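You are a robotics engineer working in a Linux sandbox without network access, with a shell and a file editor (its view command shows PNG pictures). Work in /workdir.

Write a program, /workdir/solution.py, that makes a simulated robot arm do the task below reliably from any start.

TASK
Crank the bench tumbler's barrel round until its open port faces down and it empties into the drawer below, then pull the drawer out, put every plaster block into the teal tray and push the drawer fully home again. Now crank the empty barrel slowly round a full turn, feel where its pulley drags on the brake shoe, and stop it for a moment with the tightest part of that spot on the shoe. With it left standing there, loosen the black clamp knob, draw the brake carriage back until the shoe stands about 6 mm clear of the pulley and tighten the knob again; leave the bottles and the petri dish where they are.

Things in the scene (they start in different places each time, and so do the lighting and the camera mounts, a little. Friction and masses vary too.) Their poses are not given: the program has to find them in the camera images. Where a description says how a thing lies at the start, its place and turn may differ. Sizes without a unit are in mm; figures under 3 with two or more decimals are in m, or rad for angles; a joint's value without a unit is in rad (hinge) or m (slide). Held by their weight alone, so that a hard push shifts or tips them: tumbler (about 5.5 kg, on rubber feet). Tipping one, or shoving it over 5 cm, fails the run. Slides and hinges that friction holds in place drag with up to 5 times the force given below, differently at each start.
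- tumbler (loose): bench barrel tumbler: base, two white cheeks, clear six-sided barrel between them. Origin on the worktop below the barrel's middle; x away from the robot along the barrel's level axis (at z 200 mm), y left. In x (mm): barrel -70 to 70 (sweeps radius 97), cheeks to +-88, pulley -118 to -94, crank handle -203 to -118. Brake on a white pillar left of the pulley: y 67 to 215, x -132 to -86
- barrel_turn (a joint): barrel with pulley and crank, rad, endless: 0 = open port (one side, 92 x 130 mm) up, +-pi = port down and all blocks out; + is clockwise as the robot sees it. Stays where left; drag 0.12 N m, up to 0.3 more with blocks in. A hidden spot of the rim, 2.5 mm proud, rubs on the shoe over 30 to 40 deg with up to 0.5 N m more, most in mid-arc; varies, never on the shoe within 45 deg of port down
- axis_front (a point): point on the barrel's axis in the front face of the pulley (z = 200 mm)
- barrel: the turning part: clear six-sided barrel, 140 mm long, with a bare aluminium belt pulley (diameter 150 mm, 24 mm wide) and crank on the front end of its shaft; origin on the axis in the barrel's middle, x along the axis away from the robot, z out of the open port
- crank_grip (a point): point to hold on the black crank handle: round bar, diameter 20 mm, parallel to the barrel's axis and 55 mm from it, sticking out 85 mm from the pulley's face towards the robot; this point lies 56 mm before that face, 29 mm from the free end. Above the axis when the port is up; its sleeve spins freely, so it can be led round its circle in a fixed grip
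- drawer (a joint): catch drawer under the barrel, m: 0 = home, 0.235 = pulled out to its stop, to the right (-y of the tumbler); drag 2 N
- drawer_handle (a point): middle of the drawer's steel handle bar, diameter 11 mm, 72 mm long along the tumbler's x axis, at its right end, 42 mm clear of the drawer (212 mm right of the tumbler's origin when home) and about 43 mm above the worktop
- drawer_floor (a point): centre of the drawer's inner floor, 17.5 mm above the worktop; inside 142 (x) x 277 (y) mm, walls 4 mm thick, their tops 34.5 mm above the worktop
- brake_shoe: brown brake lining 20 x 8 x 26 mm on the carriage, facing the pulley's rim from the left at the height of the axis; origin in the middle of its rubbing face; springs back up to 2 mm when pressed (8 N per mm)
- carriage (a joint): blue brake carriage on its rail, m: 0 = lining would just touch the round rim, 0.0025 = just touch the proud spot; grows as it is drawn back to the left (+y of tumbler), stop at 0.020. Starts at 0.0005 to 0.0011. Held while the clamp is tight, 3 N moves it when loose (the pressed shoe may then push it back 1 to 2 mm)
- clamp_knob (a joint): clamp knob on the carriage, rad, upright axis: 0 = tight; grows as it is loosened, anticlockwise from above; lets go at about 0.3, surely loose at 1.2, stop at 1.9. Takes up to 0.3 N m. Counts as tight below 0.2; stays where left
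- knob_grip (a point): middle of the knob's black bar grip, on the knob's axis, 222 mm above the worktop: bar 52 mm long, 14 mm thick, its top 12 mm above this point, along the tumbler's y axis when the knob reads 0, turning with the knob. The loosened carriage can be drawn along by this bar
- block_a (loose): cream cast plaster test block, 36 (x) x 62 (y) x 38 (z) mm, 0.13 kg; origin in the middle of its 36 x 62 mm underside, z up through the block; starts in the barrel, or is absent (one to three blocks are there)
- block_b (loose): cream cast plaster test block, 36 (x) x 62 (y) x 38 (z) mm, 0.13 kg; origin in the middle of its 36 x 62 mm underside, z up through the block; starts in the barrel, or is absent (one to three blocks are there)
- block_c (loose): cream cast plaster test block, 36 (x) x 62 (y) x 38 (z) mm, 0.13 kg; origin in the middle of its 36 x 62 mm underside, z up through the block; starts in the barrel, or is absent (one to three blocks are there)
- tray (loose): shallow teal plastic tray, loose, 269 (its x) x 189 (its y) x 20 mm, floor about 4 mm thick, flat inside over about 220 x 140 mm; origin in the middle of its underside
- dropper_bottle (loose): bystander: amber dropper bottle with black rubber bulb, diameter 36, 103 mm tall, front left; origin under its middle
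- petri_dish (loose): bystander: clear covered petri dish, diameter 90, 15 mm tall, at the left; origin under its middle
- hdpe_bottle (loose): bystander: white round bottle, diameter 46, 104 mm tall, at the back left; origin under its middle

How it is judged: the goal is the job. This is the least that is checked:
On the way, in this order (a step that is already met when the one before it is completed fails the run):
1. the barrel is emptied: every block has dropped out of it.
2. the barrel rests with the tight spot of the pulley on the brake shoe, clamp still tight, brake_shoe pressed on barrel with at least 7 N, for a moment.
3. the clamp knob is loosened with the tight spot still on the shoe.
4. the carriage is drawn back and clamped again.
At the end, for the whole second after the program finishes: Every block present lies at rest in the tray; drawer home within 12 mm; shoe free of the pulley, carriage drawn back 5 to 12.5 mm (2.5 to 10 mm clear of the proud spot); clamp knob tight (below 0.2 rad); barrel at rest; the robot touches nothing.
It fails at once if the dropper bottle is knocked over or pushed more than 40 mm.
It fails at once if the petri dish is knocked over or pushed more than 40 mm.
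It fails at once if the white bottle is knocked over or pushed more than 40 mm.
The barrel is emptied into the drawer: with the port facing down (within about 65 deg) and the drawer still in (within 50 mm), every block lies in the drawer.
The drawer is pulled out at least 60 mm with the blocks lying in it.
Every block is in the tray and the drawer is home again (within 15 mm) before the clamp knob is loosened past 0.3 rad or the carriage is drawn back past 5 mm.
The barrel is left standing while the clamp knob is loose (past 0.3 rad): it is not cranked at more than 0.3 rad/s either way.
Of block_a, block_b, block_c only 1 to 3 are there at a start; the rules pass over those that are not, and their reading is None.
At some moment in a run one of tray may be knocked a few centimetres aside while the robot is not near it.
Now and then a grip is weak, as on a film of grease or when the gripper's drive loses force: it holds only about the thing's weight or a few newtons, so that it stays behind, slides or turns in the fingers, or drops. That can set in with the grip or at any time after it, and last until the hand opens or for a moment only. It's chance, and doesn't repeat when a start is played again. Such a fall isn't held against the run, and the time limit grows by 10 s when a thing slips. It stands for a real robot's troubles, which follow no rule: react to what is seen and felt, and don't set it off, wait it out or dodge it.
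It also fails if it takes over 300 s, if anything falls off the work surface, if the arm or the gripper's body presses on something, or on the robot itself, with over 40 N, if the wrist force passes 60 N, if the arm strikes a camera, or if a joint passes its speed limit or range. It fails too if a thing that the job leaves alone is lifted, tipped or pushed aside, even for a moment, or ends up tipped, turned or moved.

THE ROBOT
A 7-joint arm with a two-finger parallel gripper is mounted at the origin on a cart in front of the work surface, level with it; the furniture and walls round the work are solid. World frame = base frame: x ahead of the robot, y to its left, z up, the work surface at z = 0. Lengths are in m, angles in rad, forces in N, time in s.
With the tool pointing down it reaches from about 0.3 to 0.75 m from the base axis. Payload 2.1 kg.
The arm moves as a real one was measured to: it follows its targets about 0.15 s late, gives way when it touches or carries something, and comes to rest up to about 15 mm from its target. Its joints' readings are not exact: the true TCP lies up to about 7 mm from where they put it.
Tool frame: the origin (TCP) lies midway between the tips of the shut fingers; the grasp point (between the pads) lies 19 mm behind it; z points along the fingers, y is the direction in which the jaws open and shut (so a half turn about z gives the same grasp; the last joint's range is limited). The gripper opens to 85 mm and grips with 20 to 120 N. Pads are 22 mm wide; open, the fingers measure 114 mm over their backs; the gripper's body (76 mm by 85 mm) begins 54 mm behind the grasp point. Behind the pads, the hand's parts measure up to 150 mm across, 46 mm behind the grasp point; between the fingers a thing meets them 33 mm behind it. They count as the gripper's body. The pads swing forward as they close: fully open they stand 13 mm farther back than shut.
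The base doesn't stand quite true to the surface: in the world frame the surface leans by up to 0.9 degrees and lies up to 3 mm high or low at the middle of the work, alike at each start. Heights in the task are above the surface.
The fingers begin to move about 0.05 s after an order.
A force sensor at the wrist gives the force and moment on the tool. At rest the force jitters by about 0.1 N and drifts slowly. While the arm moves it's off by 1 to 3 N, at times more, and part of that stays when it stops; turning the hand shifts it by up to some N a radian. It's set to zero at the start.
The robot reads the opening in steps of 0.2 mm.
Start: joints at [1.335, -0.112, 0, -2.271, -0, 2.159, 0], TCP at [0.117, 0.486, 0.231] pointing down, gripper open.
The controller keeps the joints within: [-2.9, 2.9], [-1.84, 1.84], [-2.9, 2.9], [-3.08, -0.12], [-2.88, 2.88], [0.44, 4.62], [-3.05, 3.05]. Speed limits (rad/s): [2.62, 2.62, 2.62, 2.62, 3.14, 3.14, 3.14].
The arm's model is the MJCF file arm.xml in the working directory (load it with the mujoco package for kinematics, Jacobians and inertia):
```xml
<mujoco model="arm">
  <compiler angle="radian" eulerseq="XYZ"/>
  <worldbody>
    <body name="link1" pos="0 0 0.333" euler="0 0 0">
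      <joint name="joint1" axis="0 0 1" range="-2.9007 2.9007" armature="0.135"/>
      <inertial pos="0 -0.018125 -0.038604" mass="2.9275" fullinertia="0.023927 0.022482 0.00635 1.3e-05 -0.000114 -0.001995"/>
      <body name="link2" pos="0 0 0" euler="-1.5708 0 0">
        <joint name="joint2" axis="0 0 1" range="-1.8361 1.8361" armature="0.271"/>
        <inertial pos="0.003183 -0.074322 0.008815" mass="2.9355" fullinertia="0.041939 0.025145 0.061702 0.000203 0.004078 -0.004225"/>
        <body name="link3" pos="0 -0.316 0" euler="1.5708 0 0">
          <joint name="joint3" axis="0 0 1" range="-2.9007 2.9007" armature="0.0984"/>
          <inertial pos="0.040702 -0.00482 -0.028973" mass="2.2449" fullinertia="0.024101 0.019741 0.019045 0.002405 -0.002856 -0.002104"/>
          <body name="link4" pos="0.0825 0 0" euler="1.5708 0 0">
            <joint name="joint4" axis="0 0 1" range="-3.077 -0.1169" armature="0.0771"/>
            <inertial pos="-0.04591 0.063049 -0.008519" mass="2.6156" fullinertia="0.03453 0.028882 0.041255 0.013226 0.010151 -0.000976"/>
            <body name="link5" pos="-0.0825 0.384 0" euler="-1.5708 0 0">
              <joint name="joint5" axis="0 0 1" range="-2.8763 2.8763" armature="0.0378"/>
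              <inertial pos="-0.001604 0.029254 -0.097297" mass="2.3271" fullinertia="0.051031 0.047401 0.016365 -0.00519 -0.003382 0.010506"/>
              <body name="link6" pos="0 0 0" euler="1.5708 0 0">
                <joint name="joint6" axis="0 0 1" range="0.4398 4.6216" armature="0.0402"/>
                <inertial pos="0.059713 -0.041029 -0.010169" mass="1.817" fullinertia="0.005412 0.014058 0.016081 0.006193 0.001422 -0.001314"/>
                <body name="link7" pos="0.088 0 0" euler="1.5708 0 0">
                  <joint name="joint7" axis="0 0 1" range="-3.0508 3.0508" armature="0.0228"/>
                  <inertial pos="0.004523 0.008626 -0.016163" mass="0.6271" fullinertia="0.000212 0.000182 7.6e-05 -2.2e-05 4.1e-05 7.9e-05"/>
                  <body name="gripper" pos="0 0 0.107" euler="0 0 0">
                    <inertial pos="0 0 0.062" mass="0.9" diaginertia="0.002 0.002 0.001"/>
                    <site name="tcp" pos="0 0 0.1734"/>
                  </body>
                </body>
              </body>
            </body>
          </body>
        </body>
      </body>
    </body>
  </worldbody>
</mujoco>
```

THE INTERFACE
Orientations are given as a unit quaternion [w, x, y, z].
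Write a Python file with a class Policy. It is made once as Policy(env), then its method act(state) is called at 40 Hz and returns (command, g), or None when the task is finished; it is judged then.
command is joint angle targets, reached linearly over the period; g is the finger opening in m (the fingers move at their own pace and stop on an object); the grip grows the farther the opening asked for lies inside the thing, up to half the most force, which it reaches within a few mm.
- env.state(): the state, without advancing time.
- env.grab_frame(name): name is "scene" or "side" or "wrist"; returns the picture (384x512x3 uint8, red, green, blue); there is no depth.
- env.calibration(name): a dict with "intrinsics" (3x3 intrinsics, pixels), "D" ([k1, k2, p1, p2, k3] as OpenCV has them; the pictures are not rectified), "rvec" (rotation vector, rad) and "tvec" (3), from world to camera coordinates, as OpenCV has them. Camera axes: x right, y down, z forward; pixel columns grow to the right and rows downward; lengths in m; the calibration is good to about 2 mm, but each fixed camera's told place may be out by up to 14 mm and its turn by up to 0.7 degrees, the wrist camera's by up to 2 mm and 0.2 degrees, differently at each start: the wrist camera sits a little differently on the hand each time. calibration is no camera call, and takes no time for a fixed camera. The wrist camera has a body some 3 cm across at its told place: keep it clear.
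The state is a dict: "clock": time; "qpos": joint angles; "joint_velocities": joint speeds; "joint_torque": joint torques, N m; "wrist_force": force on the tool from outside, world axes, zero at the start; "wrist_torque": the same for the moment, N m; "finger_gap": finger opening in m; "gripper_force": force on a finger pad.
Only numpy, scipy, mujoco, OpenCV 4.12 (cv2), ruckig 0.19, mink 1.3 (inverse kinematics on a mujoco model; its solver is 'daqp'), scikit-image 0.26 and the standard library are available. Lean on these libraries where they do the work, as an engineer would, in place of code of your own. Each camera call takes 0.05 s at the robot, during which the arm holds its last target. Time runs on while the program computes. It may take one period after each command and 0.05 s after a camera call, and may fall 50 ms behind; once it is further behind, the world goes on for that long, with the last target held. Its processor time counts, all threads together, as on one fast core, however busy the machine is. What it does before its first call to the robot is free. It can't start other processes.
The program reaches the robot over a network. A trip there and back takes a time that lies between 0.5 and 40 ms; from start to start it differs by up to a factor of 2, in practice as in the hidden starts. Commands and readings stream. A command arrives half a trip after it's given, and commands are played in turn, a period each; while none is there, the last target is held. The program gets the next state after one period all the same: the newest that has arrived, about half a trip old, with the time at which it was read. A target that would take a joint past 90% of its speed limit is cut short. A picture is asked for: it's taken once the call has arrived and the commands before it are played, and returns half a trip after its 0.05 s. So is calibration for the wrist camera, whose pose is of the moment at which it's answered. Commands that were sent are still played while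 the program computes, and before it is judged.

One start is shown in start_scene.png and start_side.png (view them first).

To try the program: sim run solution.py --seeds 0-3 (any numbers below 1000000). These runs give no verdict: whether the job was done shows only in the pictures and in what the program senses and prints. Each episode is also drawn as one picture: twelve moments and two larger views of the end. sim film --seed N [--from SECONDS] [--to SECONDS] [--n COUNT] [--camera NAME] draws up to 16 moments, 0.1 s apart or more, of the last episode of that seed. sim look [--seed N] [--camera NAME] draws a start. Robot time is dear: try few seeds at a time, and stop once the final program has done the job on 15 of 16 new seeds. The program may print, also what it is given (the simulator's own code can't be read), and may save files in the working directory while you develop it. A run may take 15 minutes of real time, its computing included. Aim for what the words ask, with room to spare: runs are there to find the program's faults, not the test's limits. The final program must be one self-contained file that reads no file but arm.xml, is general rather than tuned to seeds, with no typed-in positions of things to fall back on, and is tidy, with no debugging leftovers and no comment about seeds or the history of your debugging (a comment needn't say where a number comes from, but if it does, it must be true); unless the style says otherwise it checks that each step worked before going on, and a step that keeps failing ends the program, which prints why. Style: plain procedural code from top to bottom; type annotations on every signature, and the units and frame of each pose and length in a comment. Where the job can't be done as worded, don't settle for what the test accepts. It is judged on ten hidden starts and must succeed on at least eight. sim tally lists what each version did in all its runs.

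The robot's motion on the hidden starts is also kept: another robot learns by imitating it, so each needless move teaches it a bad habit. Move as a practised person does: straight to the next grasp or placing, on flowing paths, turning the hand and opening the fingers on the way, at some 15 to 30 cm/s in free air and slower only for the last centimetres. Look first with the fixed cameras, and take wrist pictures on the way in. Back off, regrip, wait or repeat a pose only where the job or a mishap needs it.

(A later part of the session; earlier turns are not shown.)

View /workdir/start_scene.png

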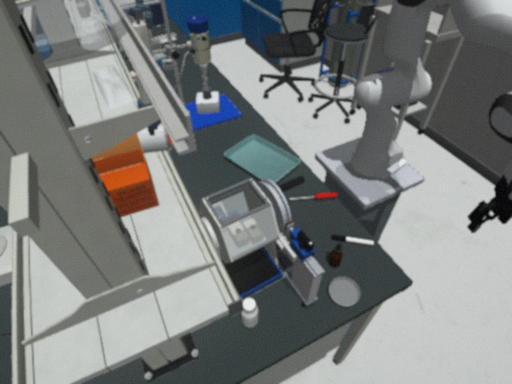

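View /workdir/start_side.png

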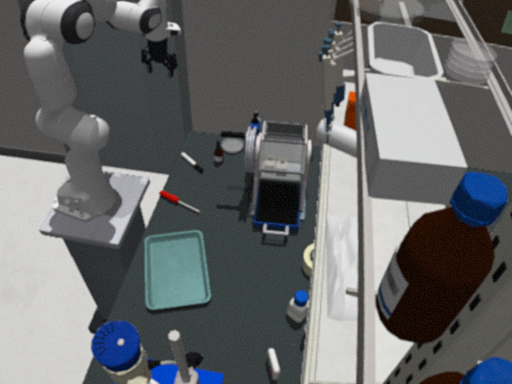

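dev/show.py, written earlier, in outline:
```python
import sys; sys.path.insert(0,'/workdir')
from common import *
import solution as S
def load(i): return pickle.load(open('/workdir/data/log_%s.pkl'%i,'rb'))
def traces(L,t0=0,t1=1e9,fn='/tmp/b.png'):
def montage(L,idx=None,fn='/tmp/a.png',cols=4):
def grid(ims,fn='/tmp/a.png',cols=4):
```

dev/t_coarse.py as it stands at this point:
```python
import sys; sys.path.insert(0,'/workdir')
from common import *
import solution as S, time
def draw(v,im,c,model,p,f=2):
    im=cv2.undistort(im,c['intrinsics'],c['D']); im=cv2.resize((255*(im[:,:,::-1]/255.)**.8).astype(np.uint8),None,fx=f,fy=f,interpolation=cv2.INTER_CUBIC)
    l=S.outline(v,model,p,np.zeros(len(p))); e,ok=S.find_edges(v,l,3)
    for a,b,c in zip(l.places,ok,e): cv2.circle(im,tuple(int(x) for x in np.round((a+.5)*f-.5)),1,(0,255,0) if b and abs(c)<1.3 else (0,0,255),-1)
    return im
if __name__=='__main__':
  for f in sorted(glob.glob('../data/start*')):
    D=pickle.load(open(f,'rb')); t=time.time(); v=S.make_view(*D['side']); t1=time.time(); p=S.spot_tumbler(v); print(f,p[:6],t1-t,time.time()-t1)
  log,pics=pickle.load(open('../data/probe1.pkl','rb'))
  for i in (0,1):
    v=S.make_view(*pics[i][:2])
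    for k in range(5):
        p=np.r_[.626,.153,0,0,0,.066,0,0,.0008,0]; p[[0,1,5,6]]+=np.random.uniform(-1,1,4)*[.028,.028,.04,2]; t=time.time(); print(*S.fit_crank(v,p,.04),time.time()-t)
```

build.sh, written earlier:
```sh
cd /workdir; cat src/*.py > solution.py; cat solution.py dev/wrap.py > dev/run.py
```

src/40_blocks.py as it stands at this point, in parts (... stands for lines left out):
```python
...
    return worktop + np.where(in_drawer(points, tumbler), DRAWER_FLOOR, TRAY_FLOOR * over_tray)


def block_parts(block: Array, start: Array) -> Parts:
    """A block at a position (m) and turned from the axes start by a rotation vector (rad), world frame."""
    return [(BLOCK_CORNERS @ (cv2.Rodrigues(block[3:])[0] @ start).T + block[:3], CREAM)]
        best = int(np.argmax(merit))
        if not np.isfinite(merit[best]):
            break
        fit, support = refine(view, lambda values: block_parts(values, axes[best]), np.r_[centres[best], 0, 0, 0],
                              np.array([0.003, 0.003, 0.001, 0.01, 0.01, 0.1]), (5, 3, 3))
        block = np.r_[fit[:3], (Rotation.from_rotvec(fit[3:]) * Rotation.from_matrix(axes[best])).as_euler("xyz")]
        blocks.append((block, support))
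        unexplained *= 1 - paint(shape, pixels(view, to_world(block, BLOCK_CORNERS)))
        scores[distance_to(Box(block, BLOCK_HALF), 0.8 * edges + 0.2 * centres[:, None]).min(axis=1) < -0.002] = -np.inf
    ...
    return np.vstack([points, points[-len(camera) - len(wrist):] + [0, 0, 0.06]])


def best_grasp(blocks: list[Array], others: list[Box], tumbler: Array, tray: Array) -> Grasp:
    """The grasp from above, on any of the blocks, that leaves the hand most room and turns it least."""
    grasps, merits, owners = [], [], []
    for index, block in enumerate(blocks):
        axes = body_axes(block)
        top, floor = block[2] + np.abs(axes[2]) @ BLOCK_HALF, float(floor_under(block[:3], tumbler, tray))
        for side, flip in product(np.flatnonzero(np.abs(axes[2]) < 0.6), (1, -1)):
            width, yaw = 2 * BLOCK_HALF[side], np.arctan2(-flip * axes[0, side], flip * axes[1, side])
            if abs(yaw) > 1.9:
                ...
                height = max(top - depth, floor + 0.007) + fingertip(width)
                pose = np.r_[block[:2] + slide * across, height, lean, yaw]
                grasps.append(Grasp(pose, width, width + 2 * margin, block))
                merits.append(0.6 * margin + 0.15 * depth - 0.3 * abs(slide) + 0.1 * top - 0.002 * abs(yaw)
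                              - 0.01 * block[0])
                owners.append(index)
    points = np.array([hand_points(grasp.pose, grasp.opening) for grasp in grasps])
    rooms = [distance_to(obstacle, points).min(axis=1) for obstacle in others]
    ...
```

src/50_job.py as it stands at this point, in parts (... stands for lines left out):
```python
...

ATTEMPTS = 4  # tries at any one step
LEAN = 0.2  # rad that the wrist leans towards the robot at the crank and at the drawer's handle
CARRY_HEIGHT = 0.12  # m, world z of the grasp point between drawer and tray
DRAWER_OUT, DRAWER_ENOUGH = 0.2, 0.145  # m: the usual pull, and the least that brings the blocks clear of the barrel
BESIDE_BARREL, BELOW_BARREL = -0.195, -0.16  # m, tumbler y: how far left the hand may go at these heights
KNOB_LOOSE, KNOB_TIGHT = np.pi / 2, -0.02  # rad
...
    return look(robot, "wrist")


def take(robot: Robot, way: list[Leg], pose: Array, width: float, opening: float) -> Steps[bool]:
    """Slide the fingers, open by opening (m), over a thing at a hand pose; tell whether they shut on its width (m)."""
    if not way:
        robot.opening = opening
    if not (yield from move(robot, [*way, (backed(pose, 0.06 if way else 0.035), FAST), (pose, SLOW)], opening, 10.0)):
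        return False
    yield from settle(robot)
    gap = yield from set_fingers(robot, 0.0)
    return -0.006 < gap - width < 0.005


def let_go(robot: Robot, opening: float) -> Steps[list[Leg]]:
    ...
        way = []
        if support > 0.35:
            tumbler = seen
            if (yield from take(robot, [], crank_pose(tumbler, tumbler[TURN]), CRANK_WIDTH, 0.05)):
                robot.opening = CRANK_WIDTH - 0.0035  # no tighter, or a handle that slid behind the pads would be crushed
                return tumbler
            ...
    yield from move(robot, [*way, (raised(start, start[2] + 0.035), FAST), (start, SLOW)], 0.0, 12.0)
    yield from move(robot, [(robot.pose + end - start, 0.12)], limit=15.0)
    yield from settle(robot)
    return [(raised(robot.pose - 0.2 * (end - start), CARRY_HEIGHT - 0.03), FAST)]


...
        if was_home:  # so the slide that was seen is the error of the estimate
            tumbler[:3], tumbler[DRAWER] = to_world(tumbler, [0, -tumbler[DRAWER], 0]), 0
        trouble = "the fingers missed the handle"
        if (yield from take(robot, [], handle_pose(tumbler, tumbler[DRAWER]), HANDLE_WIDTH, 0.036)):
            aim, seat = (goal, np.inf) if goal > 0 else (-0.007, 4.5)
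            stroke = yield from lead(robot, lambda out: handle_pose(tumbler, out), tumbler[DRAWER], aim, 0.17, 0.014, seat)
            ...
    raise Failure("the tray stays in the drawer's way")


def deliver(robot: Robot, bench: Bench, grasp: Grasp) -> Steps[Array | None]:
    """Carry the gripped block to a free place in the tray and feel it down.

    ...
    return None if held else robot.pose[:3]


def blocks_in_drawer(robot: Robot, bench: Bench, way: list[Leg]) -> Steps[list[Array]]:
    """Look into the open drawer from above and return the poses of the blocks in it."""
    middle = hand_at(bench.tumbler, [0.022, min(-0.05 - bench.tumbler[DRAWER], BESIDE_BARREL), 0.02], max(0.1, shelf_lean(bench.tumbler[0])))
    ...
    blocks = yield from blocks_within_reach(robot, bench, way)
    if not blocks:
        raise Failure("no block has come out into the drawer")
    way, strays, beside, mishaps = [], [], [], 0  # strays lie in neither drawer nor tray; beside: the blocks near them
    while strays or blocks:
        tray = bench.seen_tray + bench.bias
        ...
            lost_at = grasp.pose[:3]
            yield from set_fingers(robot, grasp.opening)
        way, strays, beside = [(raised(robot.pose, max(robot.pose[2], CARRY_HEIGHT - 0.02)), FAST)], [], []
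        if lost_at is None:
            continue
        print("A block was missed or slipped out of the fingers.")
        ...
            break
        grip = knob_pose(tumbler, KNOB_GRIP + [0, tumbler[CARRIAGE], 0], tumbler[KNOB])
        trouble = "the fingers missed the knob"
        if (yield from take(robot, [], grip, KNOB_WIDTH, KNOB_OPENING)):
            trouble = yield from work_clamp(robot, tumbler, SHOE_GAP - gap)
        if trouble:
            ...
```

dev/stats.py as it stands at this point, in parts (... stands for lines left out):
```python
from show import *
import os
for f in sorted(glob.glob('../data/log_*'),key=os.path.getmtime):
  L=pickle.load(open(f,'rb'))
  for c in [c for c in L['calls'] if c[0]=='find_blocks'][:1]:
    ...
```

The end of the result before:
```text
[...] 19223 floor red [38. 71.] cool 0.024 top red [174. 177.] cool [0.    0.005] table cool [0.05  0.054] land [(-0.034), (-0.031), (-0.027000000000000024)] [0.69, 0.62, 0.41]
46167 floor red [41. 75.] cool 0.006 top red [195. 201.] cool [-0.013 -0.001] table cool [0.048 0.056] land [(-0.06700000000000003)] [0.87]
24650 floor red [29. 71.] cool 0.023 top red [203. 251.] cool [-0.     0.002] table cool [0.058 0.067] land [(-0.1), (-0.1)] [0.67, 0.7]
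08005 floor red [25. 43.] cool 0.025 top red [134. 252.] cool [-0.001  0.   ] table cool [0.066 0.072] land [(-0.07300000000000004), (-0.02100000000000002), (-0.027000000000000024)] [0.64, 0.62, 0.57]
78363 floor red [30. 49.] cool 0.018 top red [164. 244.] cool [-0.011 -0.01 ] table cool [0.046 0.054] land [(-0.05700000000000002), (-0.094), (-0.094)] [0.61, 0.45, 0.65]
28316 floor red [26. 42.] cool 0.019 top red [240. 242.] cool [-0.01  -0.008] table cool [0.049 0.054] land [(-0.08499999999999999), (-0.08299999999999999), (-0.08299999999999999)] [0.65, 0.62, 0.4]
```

```bash
cd /workdir/dev; for i in 08005 78363 28316; do python show.py $i | grep -E "blocks|grasp|lead|shift" | cut -c1-200 | head -14; echo; done; cat > blk.py <<'E'
from show import *
from t_coarse import draw
ims=[]
for i in sys.argv[1:]:
  L=load(i.split(':')[0]); n=int(i.split(':')[1]) if ':' in i else 1
  for c in [c for c in L['calls'] if c[0]=='find_blocks'][:n]:
    k=c[1] if L['pics'][c[1]][0]=='wrist' else c[1]-1
    _,im,cal,_=L['pics'][k]; cal=cal|{'tvec':cal['tvec']+S.WRIST_SHIFT}; ims.append(cv2.resize(draw(S.make_view(im,cal),im,cal,lambda x:S.drawer_parts(c[2][2])+[(S.to_world(b,S.BLOCK_CORNERS),S.CREAM) for b,_ in c[3]],c[2][2]),None,fx=.65,fy=.65,interpolation=cv2.INTER_AREA))
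grid(ims,'/tmp/c.png',3)
E
python blk.py 08005:3 78363:3 28316:3;  python -c "
from show import *
L=load('08005'); traces(L,14,32)"
```

View /tmp/c.png

View /tmp/b.png

```text
  4.3 lead -0.023->3.142 end 3.2490 '' dur 3.0 drag med 10.9 max 21.6
 11.5 lead 0.000->0.200 end 0.2019 '' dur 1.8 drag med 3.9 max 5.9
 15.3 blocks pic 4 [([0.586, -0.122, 0.038, -0.0, -0.001, -0.002], 0.64), ([0.631, -0.073, 0.051, 1.571, 0.0, -0.045], 0.62), ([0.666, -0.081, 0.051, 1.571, 0.0, 1.414], 0.57)] 0.04s
 15.3 grasp [ 0.6662 -0.0812  0.0702 -0.0328 -0.2083 -0.1563] 0.037 0.059 0.04s
 19.9 grasp [ 0.6313 -0.0727  0.0701 -0.0049 -0.1086 -0.0453] 0.037 0.059 0.04s
 24.9 blocks pic 6 [([0.586, -0.123, 0.038, 0.0, -0.001, -0.02], 0.71), ([0.586, -0.066, 0.038, -0.0, 0.0, 1.304], 0.47)] 0.03s
 24.9 grasp [ 0.5864 -0.0656  0.0404  0.     -0.      1.3038] 0.062 0.084 0.02s
 29.1 blocks pic 7 [([0.586, -0.122, 0.038, 0.0, -0.001, -0.025], 0.77), ([0.585, -0.065, 0.038, 0.0, 0.0, 1.306], 0.41)] 0.03s
 29.1 grasp [ 0.5851 -0.0648  0.0404  0.     -0.      1.3059] 0.062 0.084 0.02s
 33.2 blocks pic 8 [([0.586, -0.122, 0.038, 0.0, -0.001, -0.027], 0.74), ([0.584, -0.063, 0.038, -0.0, -0.0, 1.301], 0.42)] 0.06s
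 33.2 grasp [ 0.5835 -0.0635  0.0404  0.     -0.      1.3007] 0.062 0.084 0.04s
 37.4 blocks pic 9 [([0.586, -0.122, 0.038, 0.0, -0.001, -0.027], 0.75), ([0.582, -0.061, 0.038, 0.0, -0.0, 1.358], 0.4)] 0.04s
 37.4 grasp [ 0.5825 -0.061   0.0404  0.     -0.      1.3577] 0.062 0.084 0.04s
 41.6 blocks pic 10 [([0.586, -0.122, 0.038, 0.0, -0.001, -0.026], 0.78), ([0.586, -0.062, 0.038, 0.0, 0.0, 1.365], 0.4)] 0.03s

  4.4 lead -0.004->3.142 end 3.2162 '' dur 3.0 drag med 7.2 max 22.6
  7.7 tray_shift pic 2 [0.    0.035 0.   ] 0.00s
 15.0 lead 0.000->0.200 end 0.2024 '' dur 1.8 drag med 7.5 max 10.7
 18.7 blocks pic 5 [([0.624, -0.22, 0.035, 0.0, -0.0, -0.034], 0.61), ([0.58, -0.255, 0.035, -0.0, 0.0, -0.044], 0.45), ([0.541, -0.252, 0.035, -0.0, -0.0, -0.068], 0.65)] 0.07s
 18.7 grasp [ 0.5411 -0.2521  0.0377 -0.     -0.     -0.068 ] 0.062 0.084 0.04s
 23.4 grasp [ 0.5797 -0.2548  0.0377 -0.     -0.     -0.0437] 0.062 0.084 0.03s
 28.0 blocks pic 8 [([0.624, -0.22, 0.035, 0.0, -0.0, -0.035], 0.52), ([0.582, -0.259, 0.035, 0.0, 0.0, -0.032], 0.87)] 0.04s
 28.0 grasp [ 0.5822 -0.2589  0.0376 -0.     -0.     -0.0323] 0.062 0.084 0.04s
 33.0 grasp [ 0.6238 -0.2197  0.0374 -0.003  -0.0863 -0.0346] 0.062 0.084 0.02s
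 43.1 lead 0.205->-0.007 end -0.0052 '' dur 2.1 drag med 7.9 max 12.6
 49.7 lead 3.079->9.362 end 9.3747 '' dur 11.0 drag med 4.9 max 14.8
 60.7 lead 9.375->7.766 end 7.7715 '' dur 4.4 drag med 12.0 max 15.4
 69.5 lead -0.014->1.571 end 1.5727 '' dur 1.8 drag med 1.1 max 1.2
 71.4 lead 0.152->0.160 end 0.1601 '' dur 1.5 drag med 8.3 max 11.8

  4.4 lead -0.053->3.142 end 3.2275 '' dur 3.0 drag med 6.2 max 13.5
  7.8 tray_shift pic 2 [0.    0.055 0.   ] 0.01s
 15.2 lead 0.000->0.200 end 0.2023 '' dur 1.8 drag med 4.4 max 7.0
 19.0 blocks pic 5 [([0.57, -0.235, 0.035, 0.001, -0.0, 3.051], 0.65), ([0.65, -0.239, 0.036, 0.0, -0.0, 3.042], 0.62), ([0.609, -0.237, 0.036, 0.0, -0.0, 3.027], 0.4)] 0.18s
 19.0 grasp [ 0.5696 -0.2355  0.0381 -0.     -0.     -0.0903] 0.062 0.084 0.06s
 24.0 grasp [ 0.6094 -0.2366  0.0382 -0.0049 -0.0427 -0.1144] 0.062 0.084 0.02s
 29.9 grasp [ 0.6499 -0.2395  0.0382 -0.0163 -0.163  -0.0999] 0.062 0.084 0.02s
 34.6 blocks pic 9 [([0.651, -0.242, 0.035, -0.0, 0.0, 3.005], 0.62)] 0.04s
 34.6 grasp [ 0.6511 -0.2418  0.0379 -0.0227 -0.1653 -0.1365] 0.062 0.084 0.02s
 42.7 lead 0.203->-0.007 end -0.0032 '' dur 1.7 drag med 5.1 max 14.9
 48.9 lead 3.147->9.430 end 9.4385 '' dur 11.0 drag med 4.1 max 18.1
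 59.9 lead 9.438->10.860 end 10.8527 '' dur 2.9 drag med 4.7 max 17.7
 66.9 lead -0.011->1.571 end 1.5731 '' dur 1.9 drag med 1.1 max 1.3
 68.8 lead 0.153->0.160 end 0.1594 '' dur 1.3 drag med 6.4 max 8.7
```

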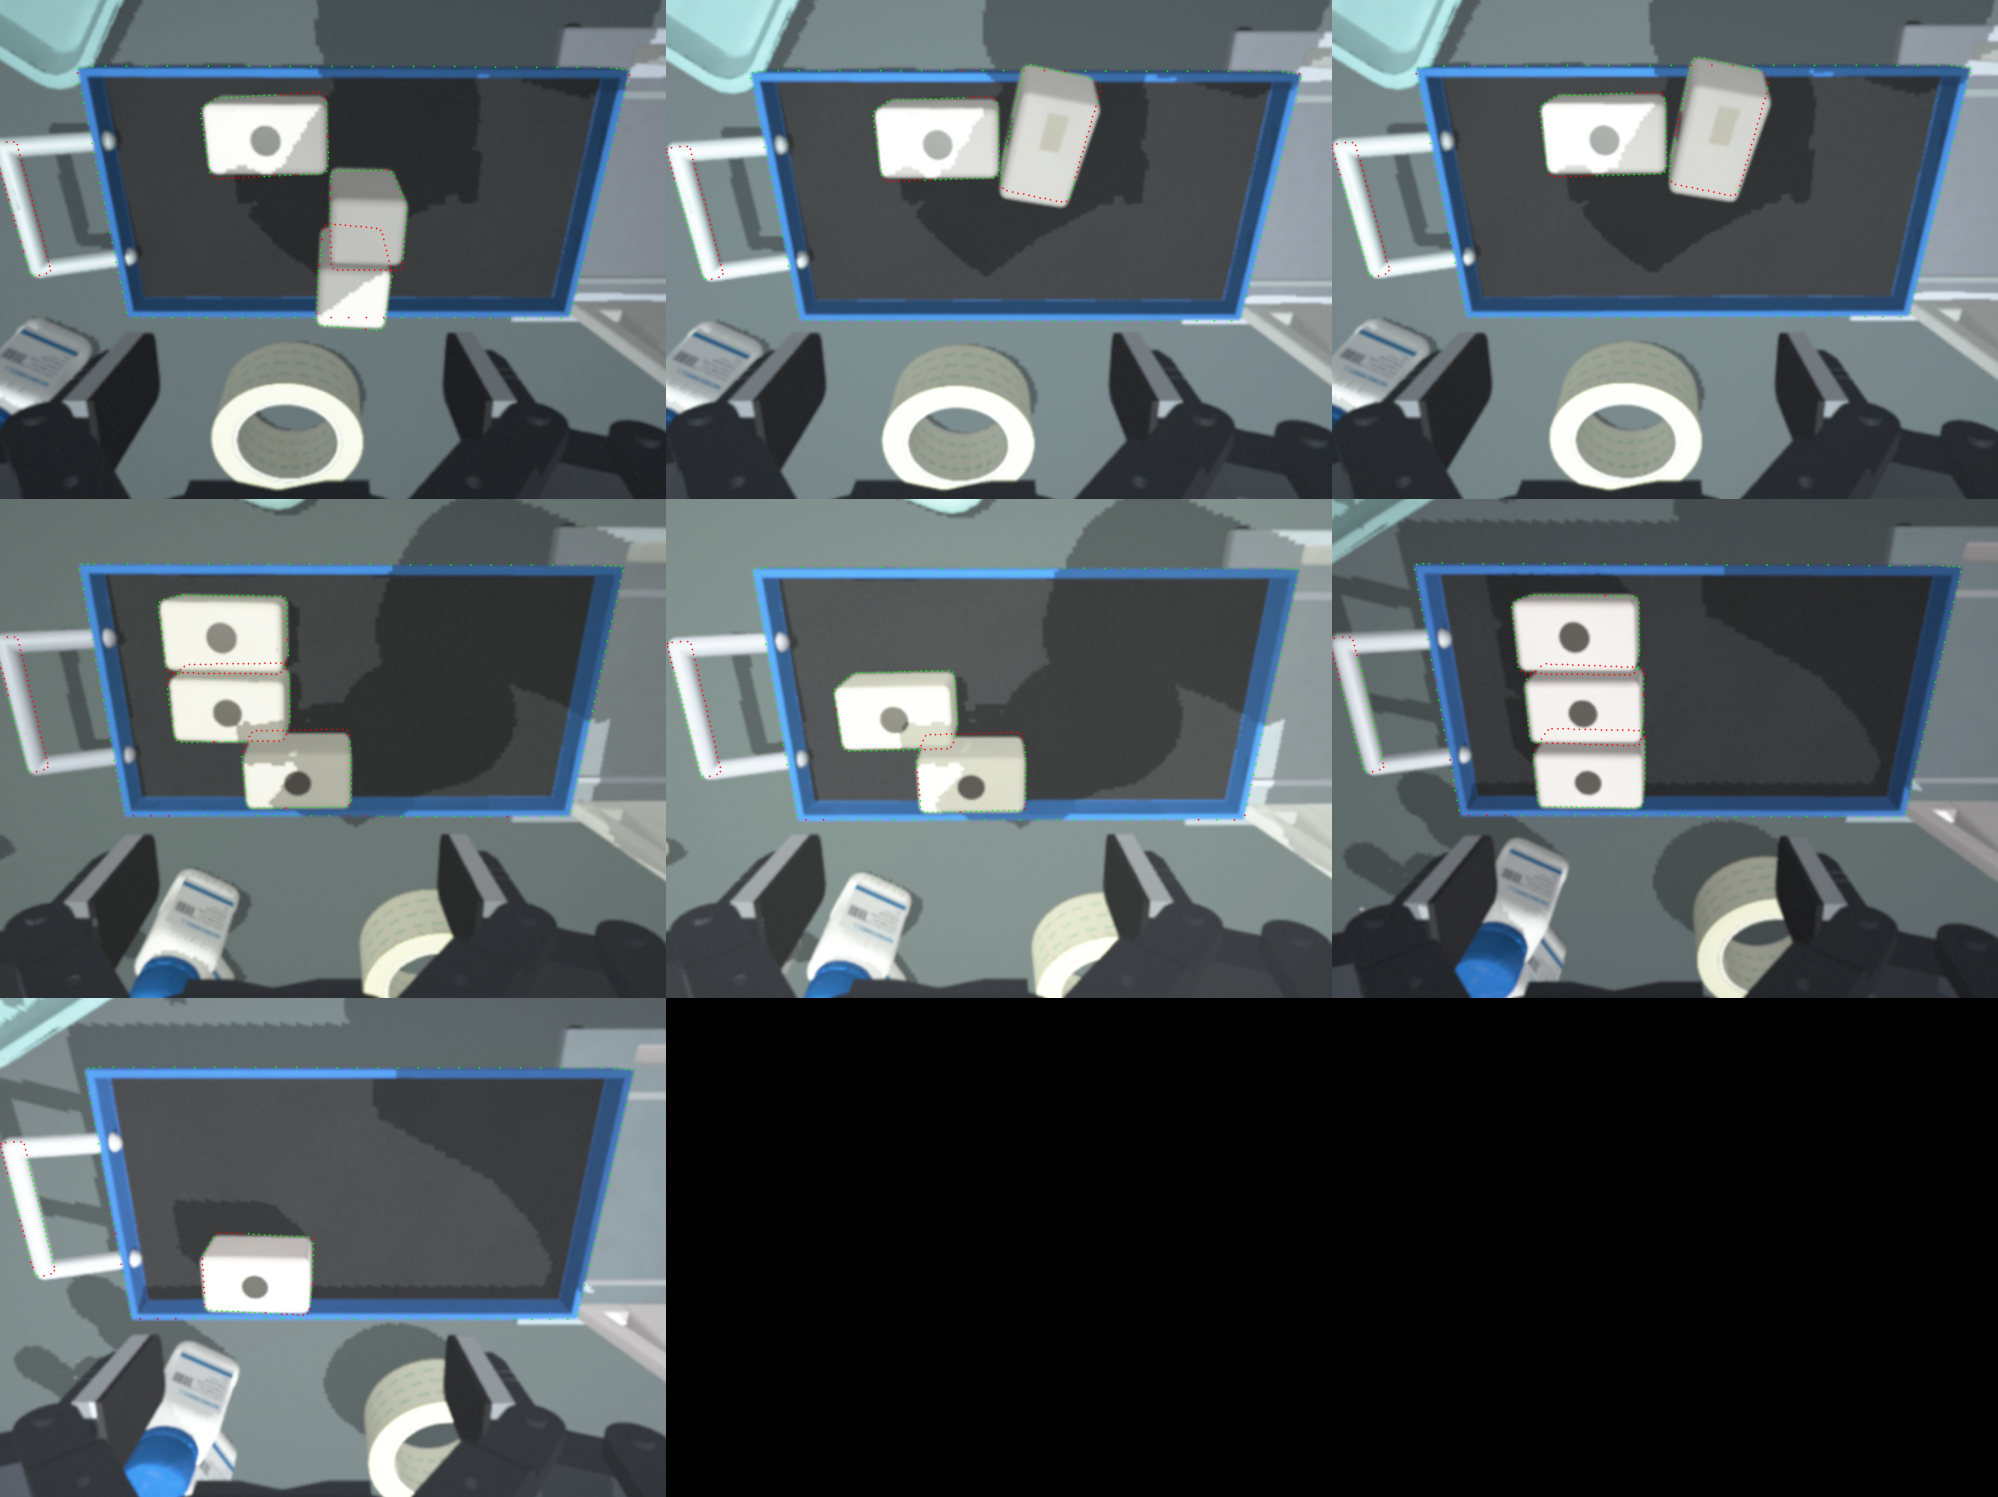

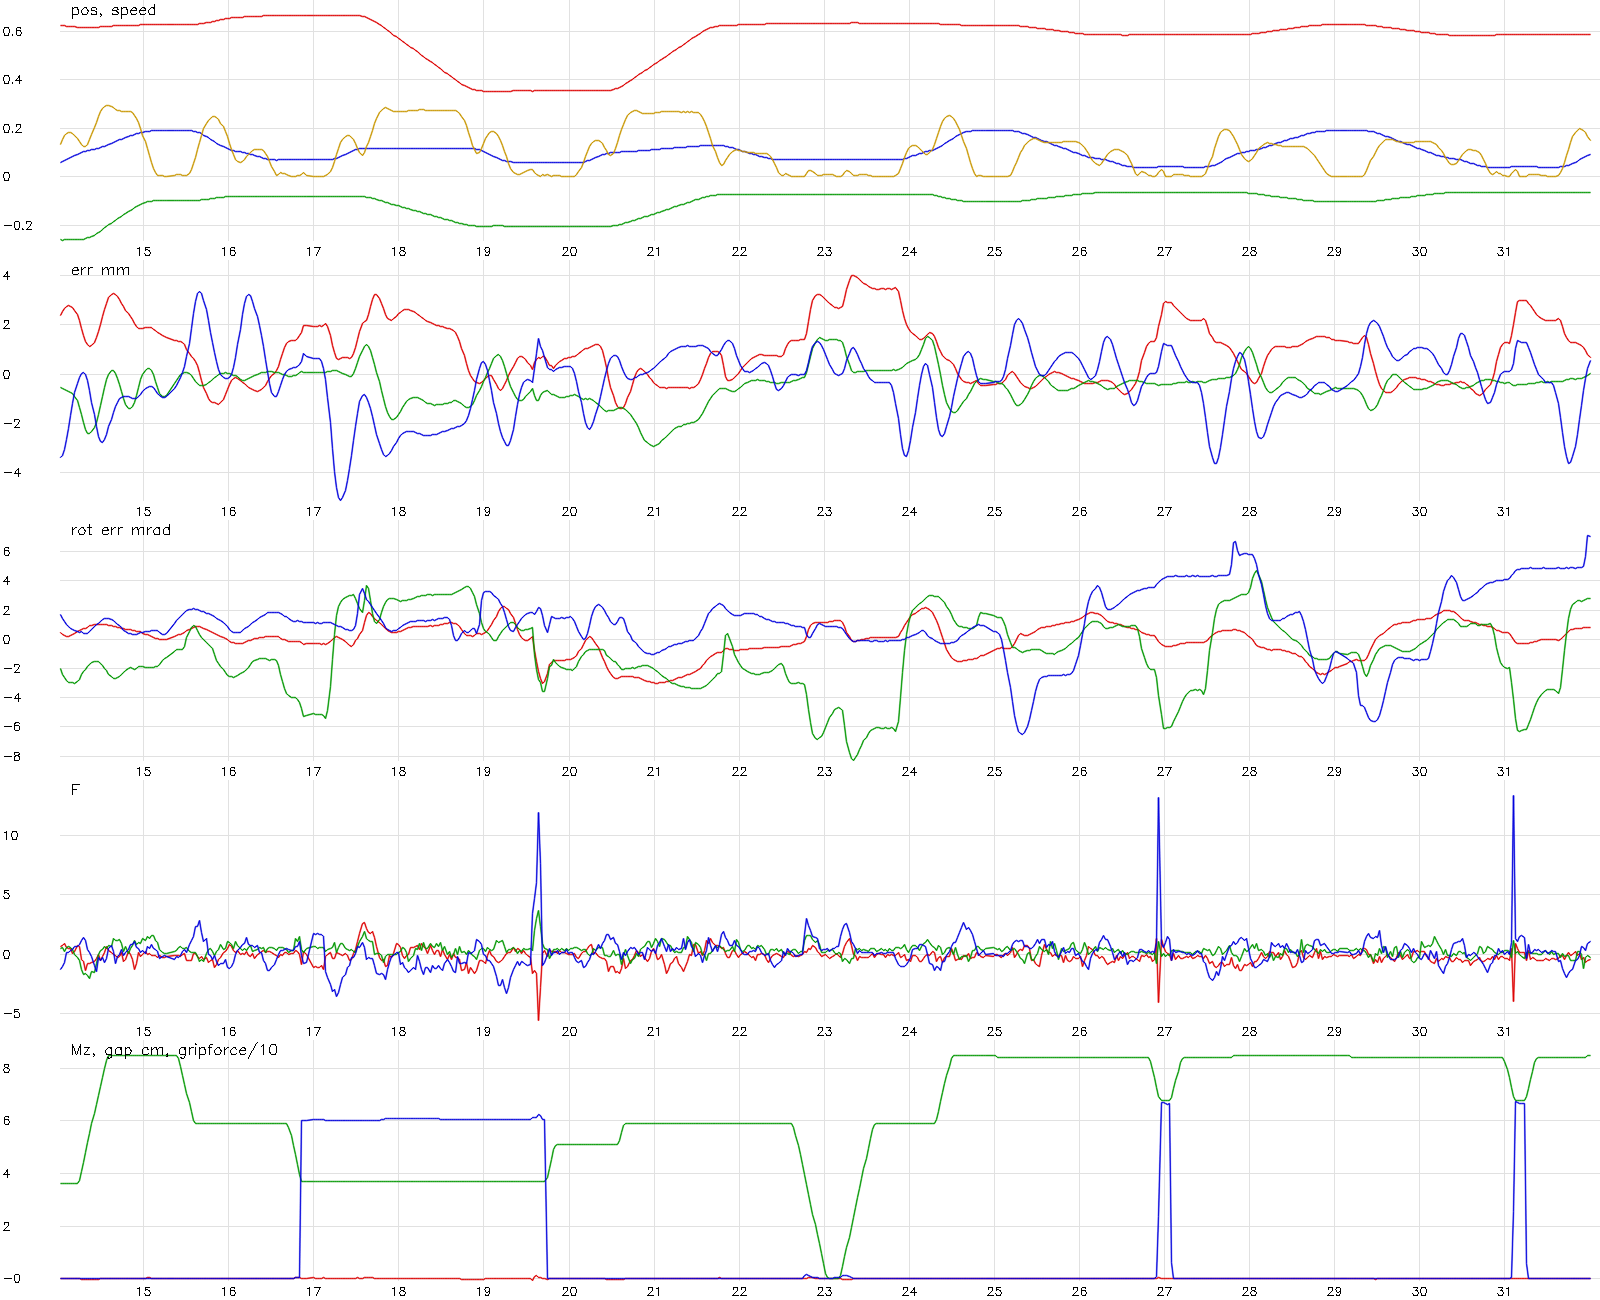

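```bash
cd /workdir; python - <<'E'
p='src/40_blocks.py'; s=open(p).read()
a=s.index('def block_parts'); b=s.index('def paint')
s=s[:a]+'''def half_height(block: Array) -> float:
    """How far (m) a block reaches above and below its middle."""
    return float(np.abs(body_axes(block)[2]) @ BLOCK_HALF)


def fit_block(view: View, centre: Array, axes: Array) -> tuple[Array, float]:
    """A block's pose, refined from a flat guess (centre in m, world), and the share of its outline that is seen.

    Where the flat block fits badly it is also tried leaning, and taken so if that fits much better.
    """
    def parts(values: Array) -> Parts:  # position (m) and rotation vector (rad) from the guess, world frame
        return [(BLOCK_CORNERS @ (cv2.Rodrigues(values[3:])[0] @ axes).T + values[:3], CREAM)]

    fit, support = refine(view, parts, np.r_[centre, 0, 0, 0], np.array([0.003, 0.003, 0.002, 0.01, 0.01, 0.1]), (5, 3, 3))
    if support < 0.55:
        level = [axis for axis in axes.T if abs(axis[2]) < 0.5]
        leaning, better = max((refine(view, parts, fit + np.r_[0, 0, 0.008, tilt * axis],
                                      np.array([0.006, 0.006, 0.008, 0.2, 0.2, 0.1]), (10, 6, 3))
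                               for axis in level for tilt in (-0.3, 0.3)), key=lambda found: found[1])
        if better > max(0.65, support + 0.25):
            fit, support = leaning, better
    return np.r_[fit[:3], (Rotation.from_rotvec(fit[3:]) * Rotation.from_matrix(axes)).as_euler("xyz")], support


'''+s[b:]
a=s.index('        fit, support = refine(view, lambda values: block_parts'); b=s.index('        blocks.append((block, support))')
s=s[:a]+'        block, support = fit_block(view, centres[best], axes[best])\n'+s[b:]
s=s.replace('''def best_grasp(blocks: list[Array], others: list[Box], tumbler: Array, tray: Array) -> Grasp:
    """The grasp from above, on any of the blocks, that leaves the hand most room and turns it least."""''','''def best_grasp(blocks: list[Array], others: list[Box], missed: list[Array], tumbler: Array, tray: Array) -> Grasp:
    """The grasp from above, on any of the blocks, that leaves the hand most room and turns it least.

    Grasps like the missed ones (hand poses) are put last.
    """''')
s=s.replace("block[2] + np.abs(axes[2]) @ BLOCK_HALF, float","block[2] + half_height(block), float")
s=s.replace("np.abs(axes[2]) < 0.6), (1, -1))","np.abs(axes[2]) < 0.75), (1, -1))")
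s=s.replace('''                merits.append(0.6 * margin + 0.15 * depth - 0.3 * abs(slide) + 0.1 * top - 0.002 * abs(yaw)
                              - 0.01 * block[0])
''','''                misses = sum(np.linalg.norm((pose - old) * LEVER) < 0.02 for old in missed)
                merits.append(0.6 * margin + 0.15 * depth - 0.3 * abs(slide) + 0.1 * top - 0.002 * abs(yaw)
                              - 0.02 * abs(axes[2, side]) - 0.03 * block[0] - 0.015 * misses)
''')
open(p,'w').write(s)

p='src/50_job.py'; s=open(p).read()
s=s.replace('''def take(robot: Robot, way: list[Leg], pose: Array, width: float, opening: float) -> Steps[bool]:
    """Slide the fingers, open by opening (m), over a thing at a hand pose; tell whether they shut on its width (m)."""''','''def take(robot: Robot, way: list[Leg], pose: Array, opening: float) -> Steps[float]:
    """Slide the fingers, open by opening (m), over a thing at a hand pose and shut them.

    Returns the width (m) of what they hold, or 0 if they ran into something on the way in.
    """''')
s=s.replace('''opening, 10.0)):
        return False''','''opening, 10.0)):
        return 0.0''').replace('''    gap = yield from set_fingers(robot, 0.0)
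    return -0.006 < gap - width < 0.005
''','''    return (yield from set_fingers(robot, 0.0))
''')
s=s.replace("if (yield from take(robot, [], crank_pose(tumbler, tumbler[TURN]), CRANK_WIDTH, 0.05)):","held = yield from take(robot, [], crank_pose(tumbler, tumbler[TURN]), 0.05)\n            if abs(held - CRANK_WIDTH) < 0.005:")
s=s.replace("if (yield from take(robot, [], handle_pose(tumbler, tumbler[DRAWER]), HANDLE_WIDTH, 0.036)):","held = yield from take(robot, [], handle_pose(tumbler, tumbler[DRAWER]), 0.036)\n        if abs(held - HANDLE_WIDTH) < 0.005:")
s=s.replace("if (yield from take(robot, [], grip, KNOB_WIDTH, KNOB_OPENING)):","held = yield from take(robot, [], grip, KNOB_OPENING)\n        if abs(held - KNOB_WIDTH) < 0.005:")
s=s.replace("CARRY_HEIGHT = 0.12  # m, world z of the grasp point between drawer and tray\n","HEADROOM = 0.04  # m between a carried block, or the fingertips, and what they pass over\nLEAST_GRIP = 0.03  # m; fingers that are nearer together hold no block\n")
s=s.replace("raised(robot.pose - 0.2 * (end - start), CARRY_HEIGHT - 0.03)","raised(robot.pose - 0.2 * (end - start), TRAY_RIM + HEADROOM + GRASP_DEPTH)")
a=s.index('def deliver'); b=s.index('def blocks_in_drawer')
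s=s[:a]+'''def deliver(robot: Robot, bench: Bench, grasp: Grasp, skyline: float) -> Steps[Array | None]:
    """Carry the gripped block over the skyline (m, world z) to a free place in the tray and feel it down.

    If it is lost on the way, the result is where (m, world) the hand was then.
    """
    def lost() -> bool:
        gap = robot.state["finger_gap"]
        return gap < LEAST_GRIP or (gap < width - 0.01 and robot.state["gripper_force"] < 0.3)

    width = robot.state["finger_gap"]
    tray, view = watch_tray(robot, bench)
    place = to_world(tray, free_place(view, bench.seen_tray))
    axes = body_axes(grasp.block)
    length = axes[:, 1] if abs(axes[2, 1]) < 0.8 else tool_axes(grasp.pose)[:, 1]  # is laid along the tray's y
    yaw = wrapped(grasp.pose[5] + tray[5] + np.pi / 2 - np.arctan2(length[1], length[0]), np.pi)
    spin = Rotation.from_euler("z", yaw - grasp.pose[5])
    hold = spin.apply(grasp.pose[:3] - grasp.block[:3]) + [0, 0, half_height(grasp.block)]  # m, underside to hand
    down = np.r_[place + hold, spin.apply([*grasp.pose[3:5], 0])[:2], yaw]
    height = skyline + HEADROOM + hold[2]
    legs = [(raised(grasp.pose, height), FAST), (raised(down, height), FAST),
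            (raised(down, down[2] + 0.009), FAST), (raised(down, down[2] - 0.008), 0.025)]
    for pose in route(robot.pose, legs):
        step = pose - robot.pose
        if lost():
            lost_at, robot.opening = felt_pose(robot)[:3], robot.state["finger_gap"]
            for share in np.linspace(1, 0, 8):
                yield drive(robot, robot.pose + share * step * [1, 1, step[2] > 0, 1, 1, 1])
            return lost_at
        landing = np.linalg.norm(pose[:2] - down[:2]) < 0.01 and step[2] < 0
        if landing and felt_load(robot)[2] > (3.0 if step[2] > -0.001 else 8.0):
            yield from give_way(robot)
            break
        yield drive(robot, pose)
    landed = not lost() and robot.pose[2] < down[2] + 0.012
    yield from set_fingers(robot, min(robot.state["finger_gap"] + 0.015, FULLY_OPEN))
    return None if landed else robot.pose[:3]


'''+s[b:]
a=s.index('    way, strays, beside, mishaps'); b=s.index('        if lost_at is None:')
s=s[:a]+'''    strays, beside = [], []  # blocks that lie in neither drawer nor tray, and the other blocks near them
    way, missed, mishaps, skyline = [], [], 0, 0.0
    while strays or blocks:
        skyline = max(skyline, *(block[2] + half_height(block) for block in blocks + strays + beside))
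        tray = bench.seen_tray + bench.bias
        others = fixtures(bench.tumbler, tray) + [Box(block, BLOCK_HALF) for block in beside]
        grasp = best_grasp(strays or blocks, others, missed, bench.tumbler, tray)
        blocks = [block for block in blocks if block is not grasp.block]
        clear = skyline + HEADROOM + 0.01  # m, world z of the grasp point with the hand empty
        over = [(raised(backed(grasp.pose, 0.06), clear), FAST)] if way and clear > grasp.pose[2] + 0.075 else []
        if (yield from take(robot, way + over, grasp.pose, grasp.opening)) > LEAST_GRIP:
            lost_at = yield from deliver(robot, bench, grasp, max(skyline, DRAWER_RIM + 0.02))
        else:
            lost_at = grasp.pose[:3]
            missed.append(grasp.pose)
            yield from set_fingers(robot, grasp.opening)
        way, strays, beside = [(raised(robot.pose, max(robot.pose[2], clear)), FAST)], [], []
'''+s[b:]
s=s.replace("way, missed, mishaps, skyline = [], [], 0, 0.0","way, missed, mishaps, skyline = [], [], 0, DRAWER_FLOOR + 2 * BLOCK_HALF[2]").replace("max(skyline, DRAWER_RIM + 0.02)","skyline")
open(p,'w').write(s)
E
sh dev/build.sh; cd dev; python - <<'E'
from show import *
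from t_coarse import draw
import time,os
ims=[]
for f in sorted(glob.glob('../data/log_*'),key=os.path.getmtime):
  L=pickle.load(open(f,'rb'))
  for c in [c for c in L['calls'] if c[0]=='find_blocks'][:5]:
    k=c[1] if L['pics'][c[1]][0]=='wrist' else c[1]-1
    _,im,cal,_=L['pics'][k]; cal=cal|{'tvec':cal['tvec']+S.WRIST_SHIFT}; v=S.make_view(im,cal); t=time.time(); B=S.find_blocks(v,*c[2][1:]); dt=time.time()-t
    g=S.best_grasp([b for b,_ in B],S.fixtures(*c[2][2:]),[],*c[2][2:])
    print(f[-9:-4],round(dt,2),[(b[2:5].round(2).tolist(),round(s,2)) for b,s in B],g.pose[[0,1,2,5]].round(3),g.width)
P=[]
for i in ('78363','28316','24650'):
  L=load(i); c=[c for c in L['calls'] if c[0]=='lead' and c[2][2] in(.8,)][0]; P.append((i,np.arange(len(c[3][1]))/40,np.c_[(c[3][1]-c[2][1])*10,c[3][2]]))
  T=L['ticks']; P.append((i,[x[0]['clock'] for x in T],[[x[0]['gripper_force'],x[0]['finger_gap']*1e3] for x in T]))
plot('/tmp/b.png',P,H=200)
E
```

View /tmp/b.png

```text
45353 0.06 [([0.04, 0.0, -0.0], 0.68)] [ 0.64  -0.108  0.039 -0.021] 0.062
71101 0.04 [([0.04, 0.0, 0.0], 0.56)] [ 0.676 -0.139  0.041 -0.137] 0.062
54653 0.06 [([0.04, -0.0, 0.0], 0.72), ([0.04, 0.0, -0.0], 0.9)] [ 0.514 -0.083  0.042 -0.069] 0.062
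54653 0.04 [([0.04, -0.0, 0.0], 0.78)] [ 0.595 -0.094  0.042 -0.131] 0.062
18807 0.21 [([0.04, -0.0, -0.0], 0.61), ([0.04, -0.0, -0.0], 0.33), ([0.04, -0.0, 0.0], 0.52)] [ 0.553 -0.228  0.038 -0.036] 0.062
18807 0.32 [([0.04, 0.0, -0.0], 0.7), ([0.04, -0.0, -0.0], 0.37), ([0.04, 0.0, -0.0], 0.27)] [ 0.552 -0.233  0.039 -0.033] 0.062
18807 0.09 [([0.04, -0.0, -0.0], 0.67), ([0.04, 0.0, -0.0], 0.64)] [ 0.594 -0.231  0.039 -0.035] 0.062
18807 0.04 [([0.04, 0.0, -0.0], 0.66)] [ 0.634 -0.228  0.038 -0.024] 0.062
19223 0.23 [([0.04, 0.0, 0.0], 0.69), ([0.04, 0.0, 0.0], 0.62), ([0.04, 0.0, -0.0], 0.4)] [ 0.574 -0.081  0.04   0.009] 0.062
19223 0.04 [([0.02, 0.0, 0.0], 0.96)] [ 0.494 -0.128  0.033 -0.485] 0.062
19223 0.04 [([0.02, 0.0, -0.0], 0.91)] [ 0.457 -0.082  0.026  0.427] 0.037
19223 0.12 [([0.02, -0.0, 0.0], 0.54), ([0.03, -0.09, -0.18], 0.81)] [ 0.354 -0.21   0.038 -1.47 ] 0.062
19223 0.04 [([0.04, 0.0, -0.0], 0.66)] [ 0.657 -0.078  0.04   0.01 ] 0.062
46167 0.02 [([0.04, 0.0, -0.0], 0.91)] [ 0.639 -0.112  0.04  -0.108] 0.062
24650 0.06 [([0.04, 0.0, 0.0], 0.67), ([0.04, 0.0, 0.0], 0.73)] [ 0.526 -0.059  0.042  0.035] 0.062
08005 0.06 [([0.04, -0.0, -0.0], 0.64), ([0.05, 1.57, 0.0], 0.62), ([0.05, 1.57, 0.0], 0.54)] [ 0.631 -0.073  0.07  -0.044] 0.037
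08005 0.06 [([0.04, 0.0, -0.0], 0.68), ([0.04, 0.31, 0.04], 0.87)] [ 0.586 -0.122  0.055  1.55 ] 0.037
08005 0.05 [([0.04, 0.0, -0.0], 0.78), ([0.04, 0.29, 0.05], 0.94)] [ 0.588 -0.065  0.054  1.313] 0.062
08005 0.05 [([0.04, 0.0, -0.0], 0.74), ([0.04, 0.31, 0.05], 0.92)] [ 0.586 -0.122  0.055  1.544] 0.037
08005 0.05 [([0.04, 0.0, -0.0], 0.78), ([0.04, 0.32, 0.07], 0.89)] [ 0.586 -0.122  0.055  1.545] 0.037
78363 0.08 [([0.03, 0.0, -0.0], 0.59), ([0.04, -0.0, 0.0], 0.46), ([0.04, -0.0, -0.0], 0.65)] [ 0.541 -0.252  0.038 -0.068] 0.062
78363 0.05 [([0.04, 0.11, -0.15], 0.78), ([0.04, 0.0, 0.0], 0.88)] [ 0.582 -0.259  0.038 -0.032] 0.062
28316 0.11 [([0.04, 0.0, -0.0], 0.64), ([0.04, 0.0, 0.0], 0.62), ([0.04, 0.0, -0.0], 0.41)] [ 0.57  -0.235  0.038 -0.089] 0.062
28316 0.02 [([0.04, -0.0, 0.0], 0.64)] [ 0.651 -0.242  0.038 -0.138] 0.062
```

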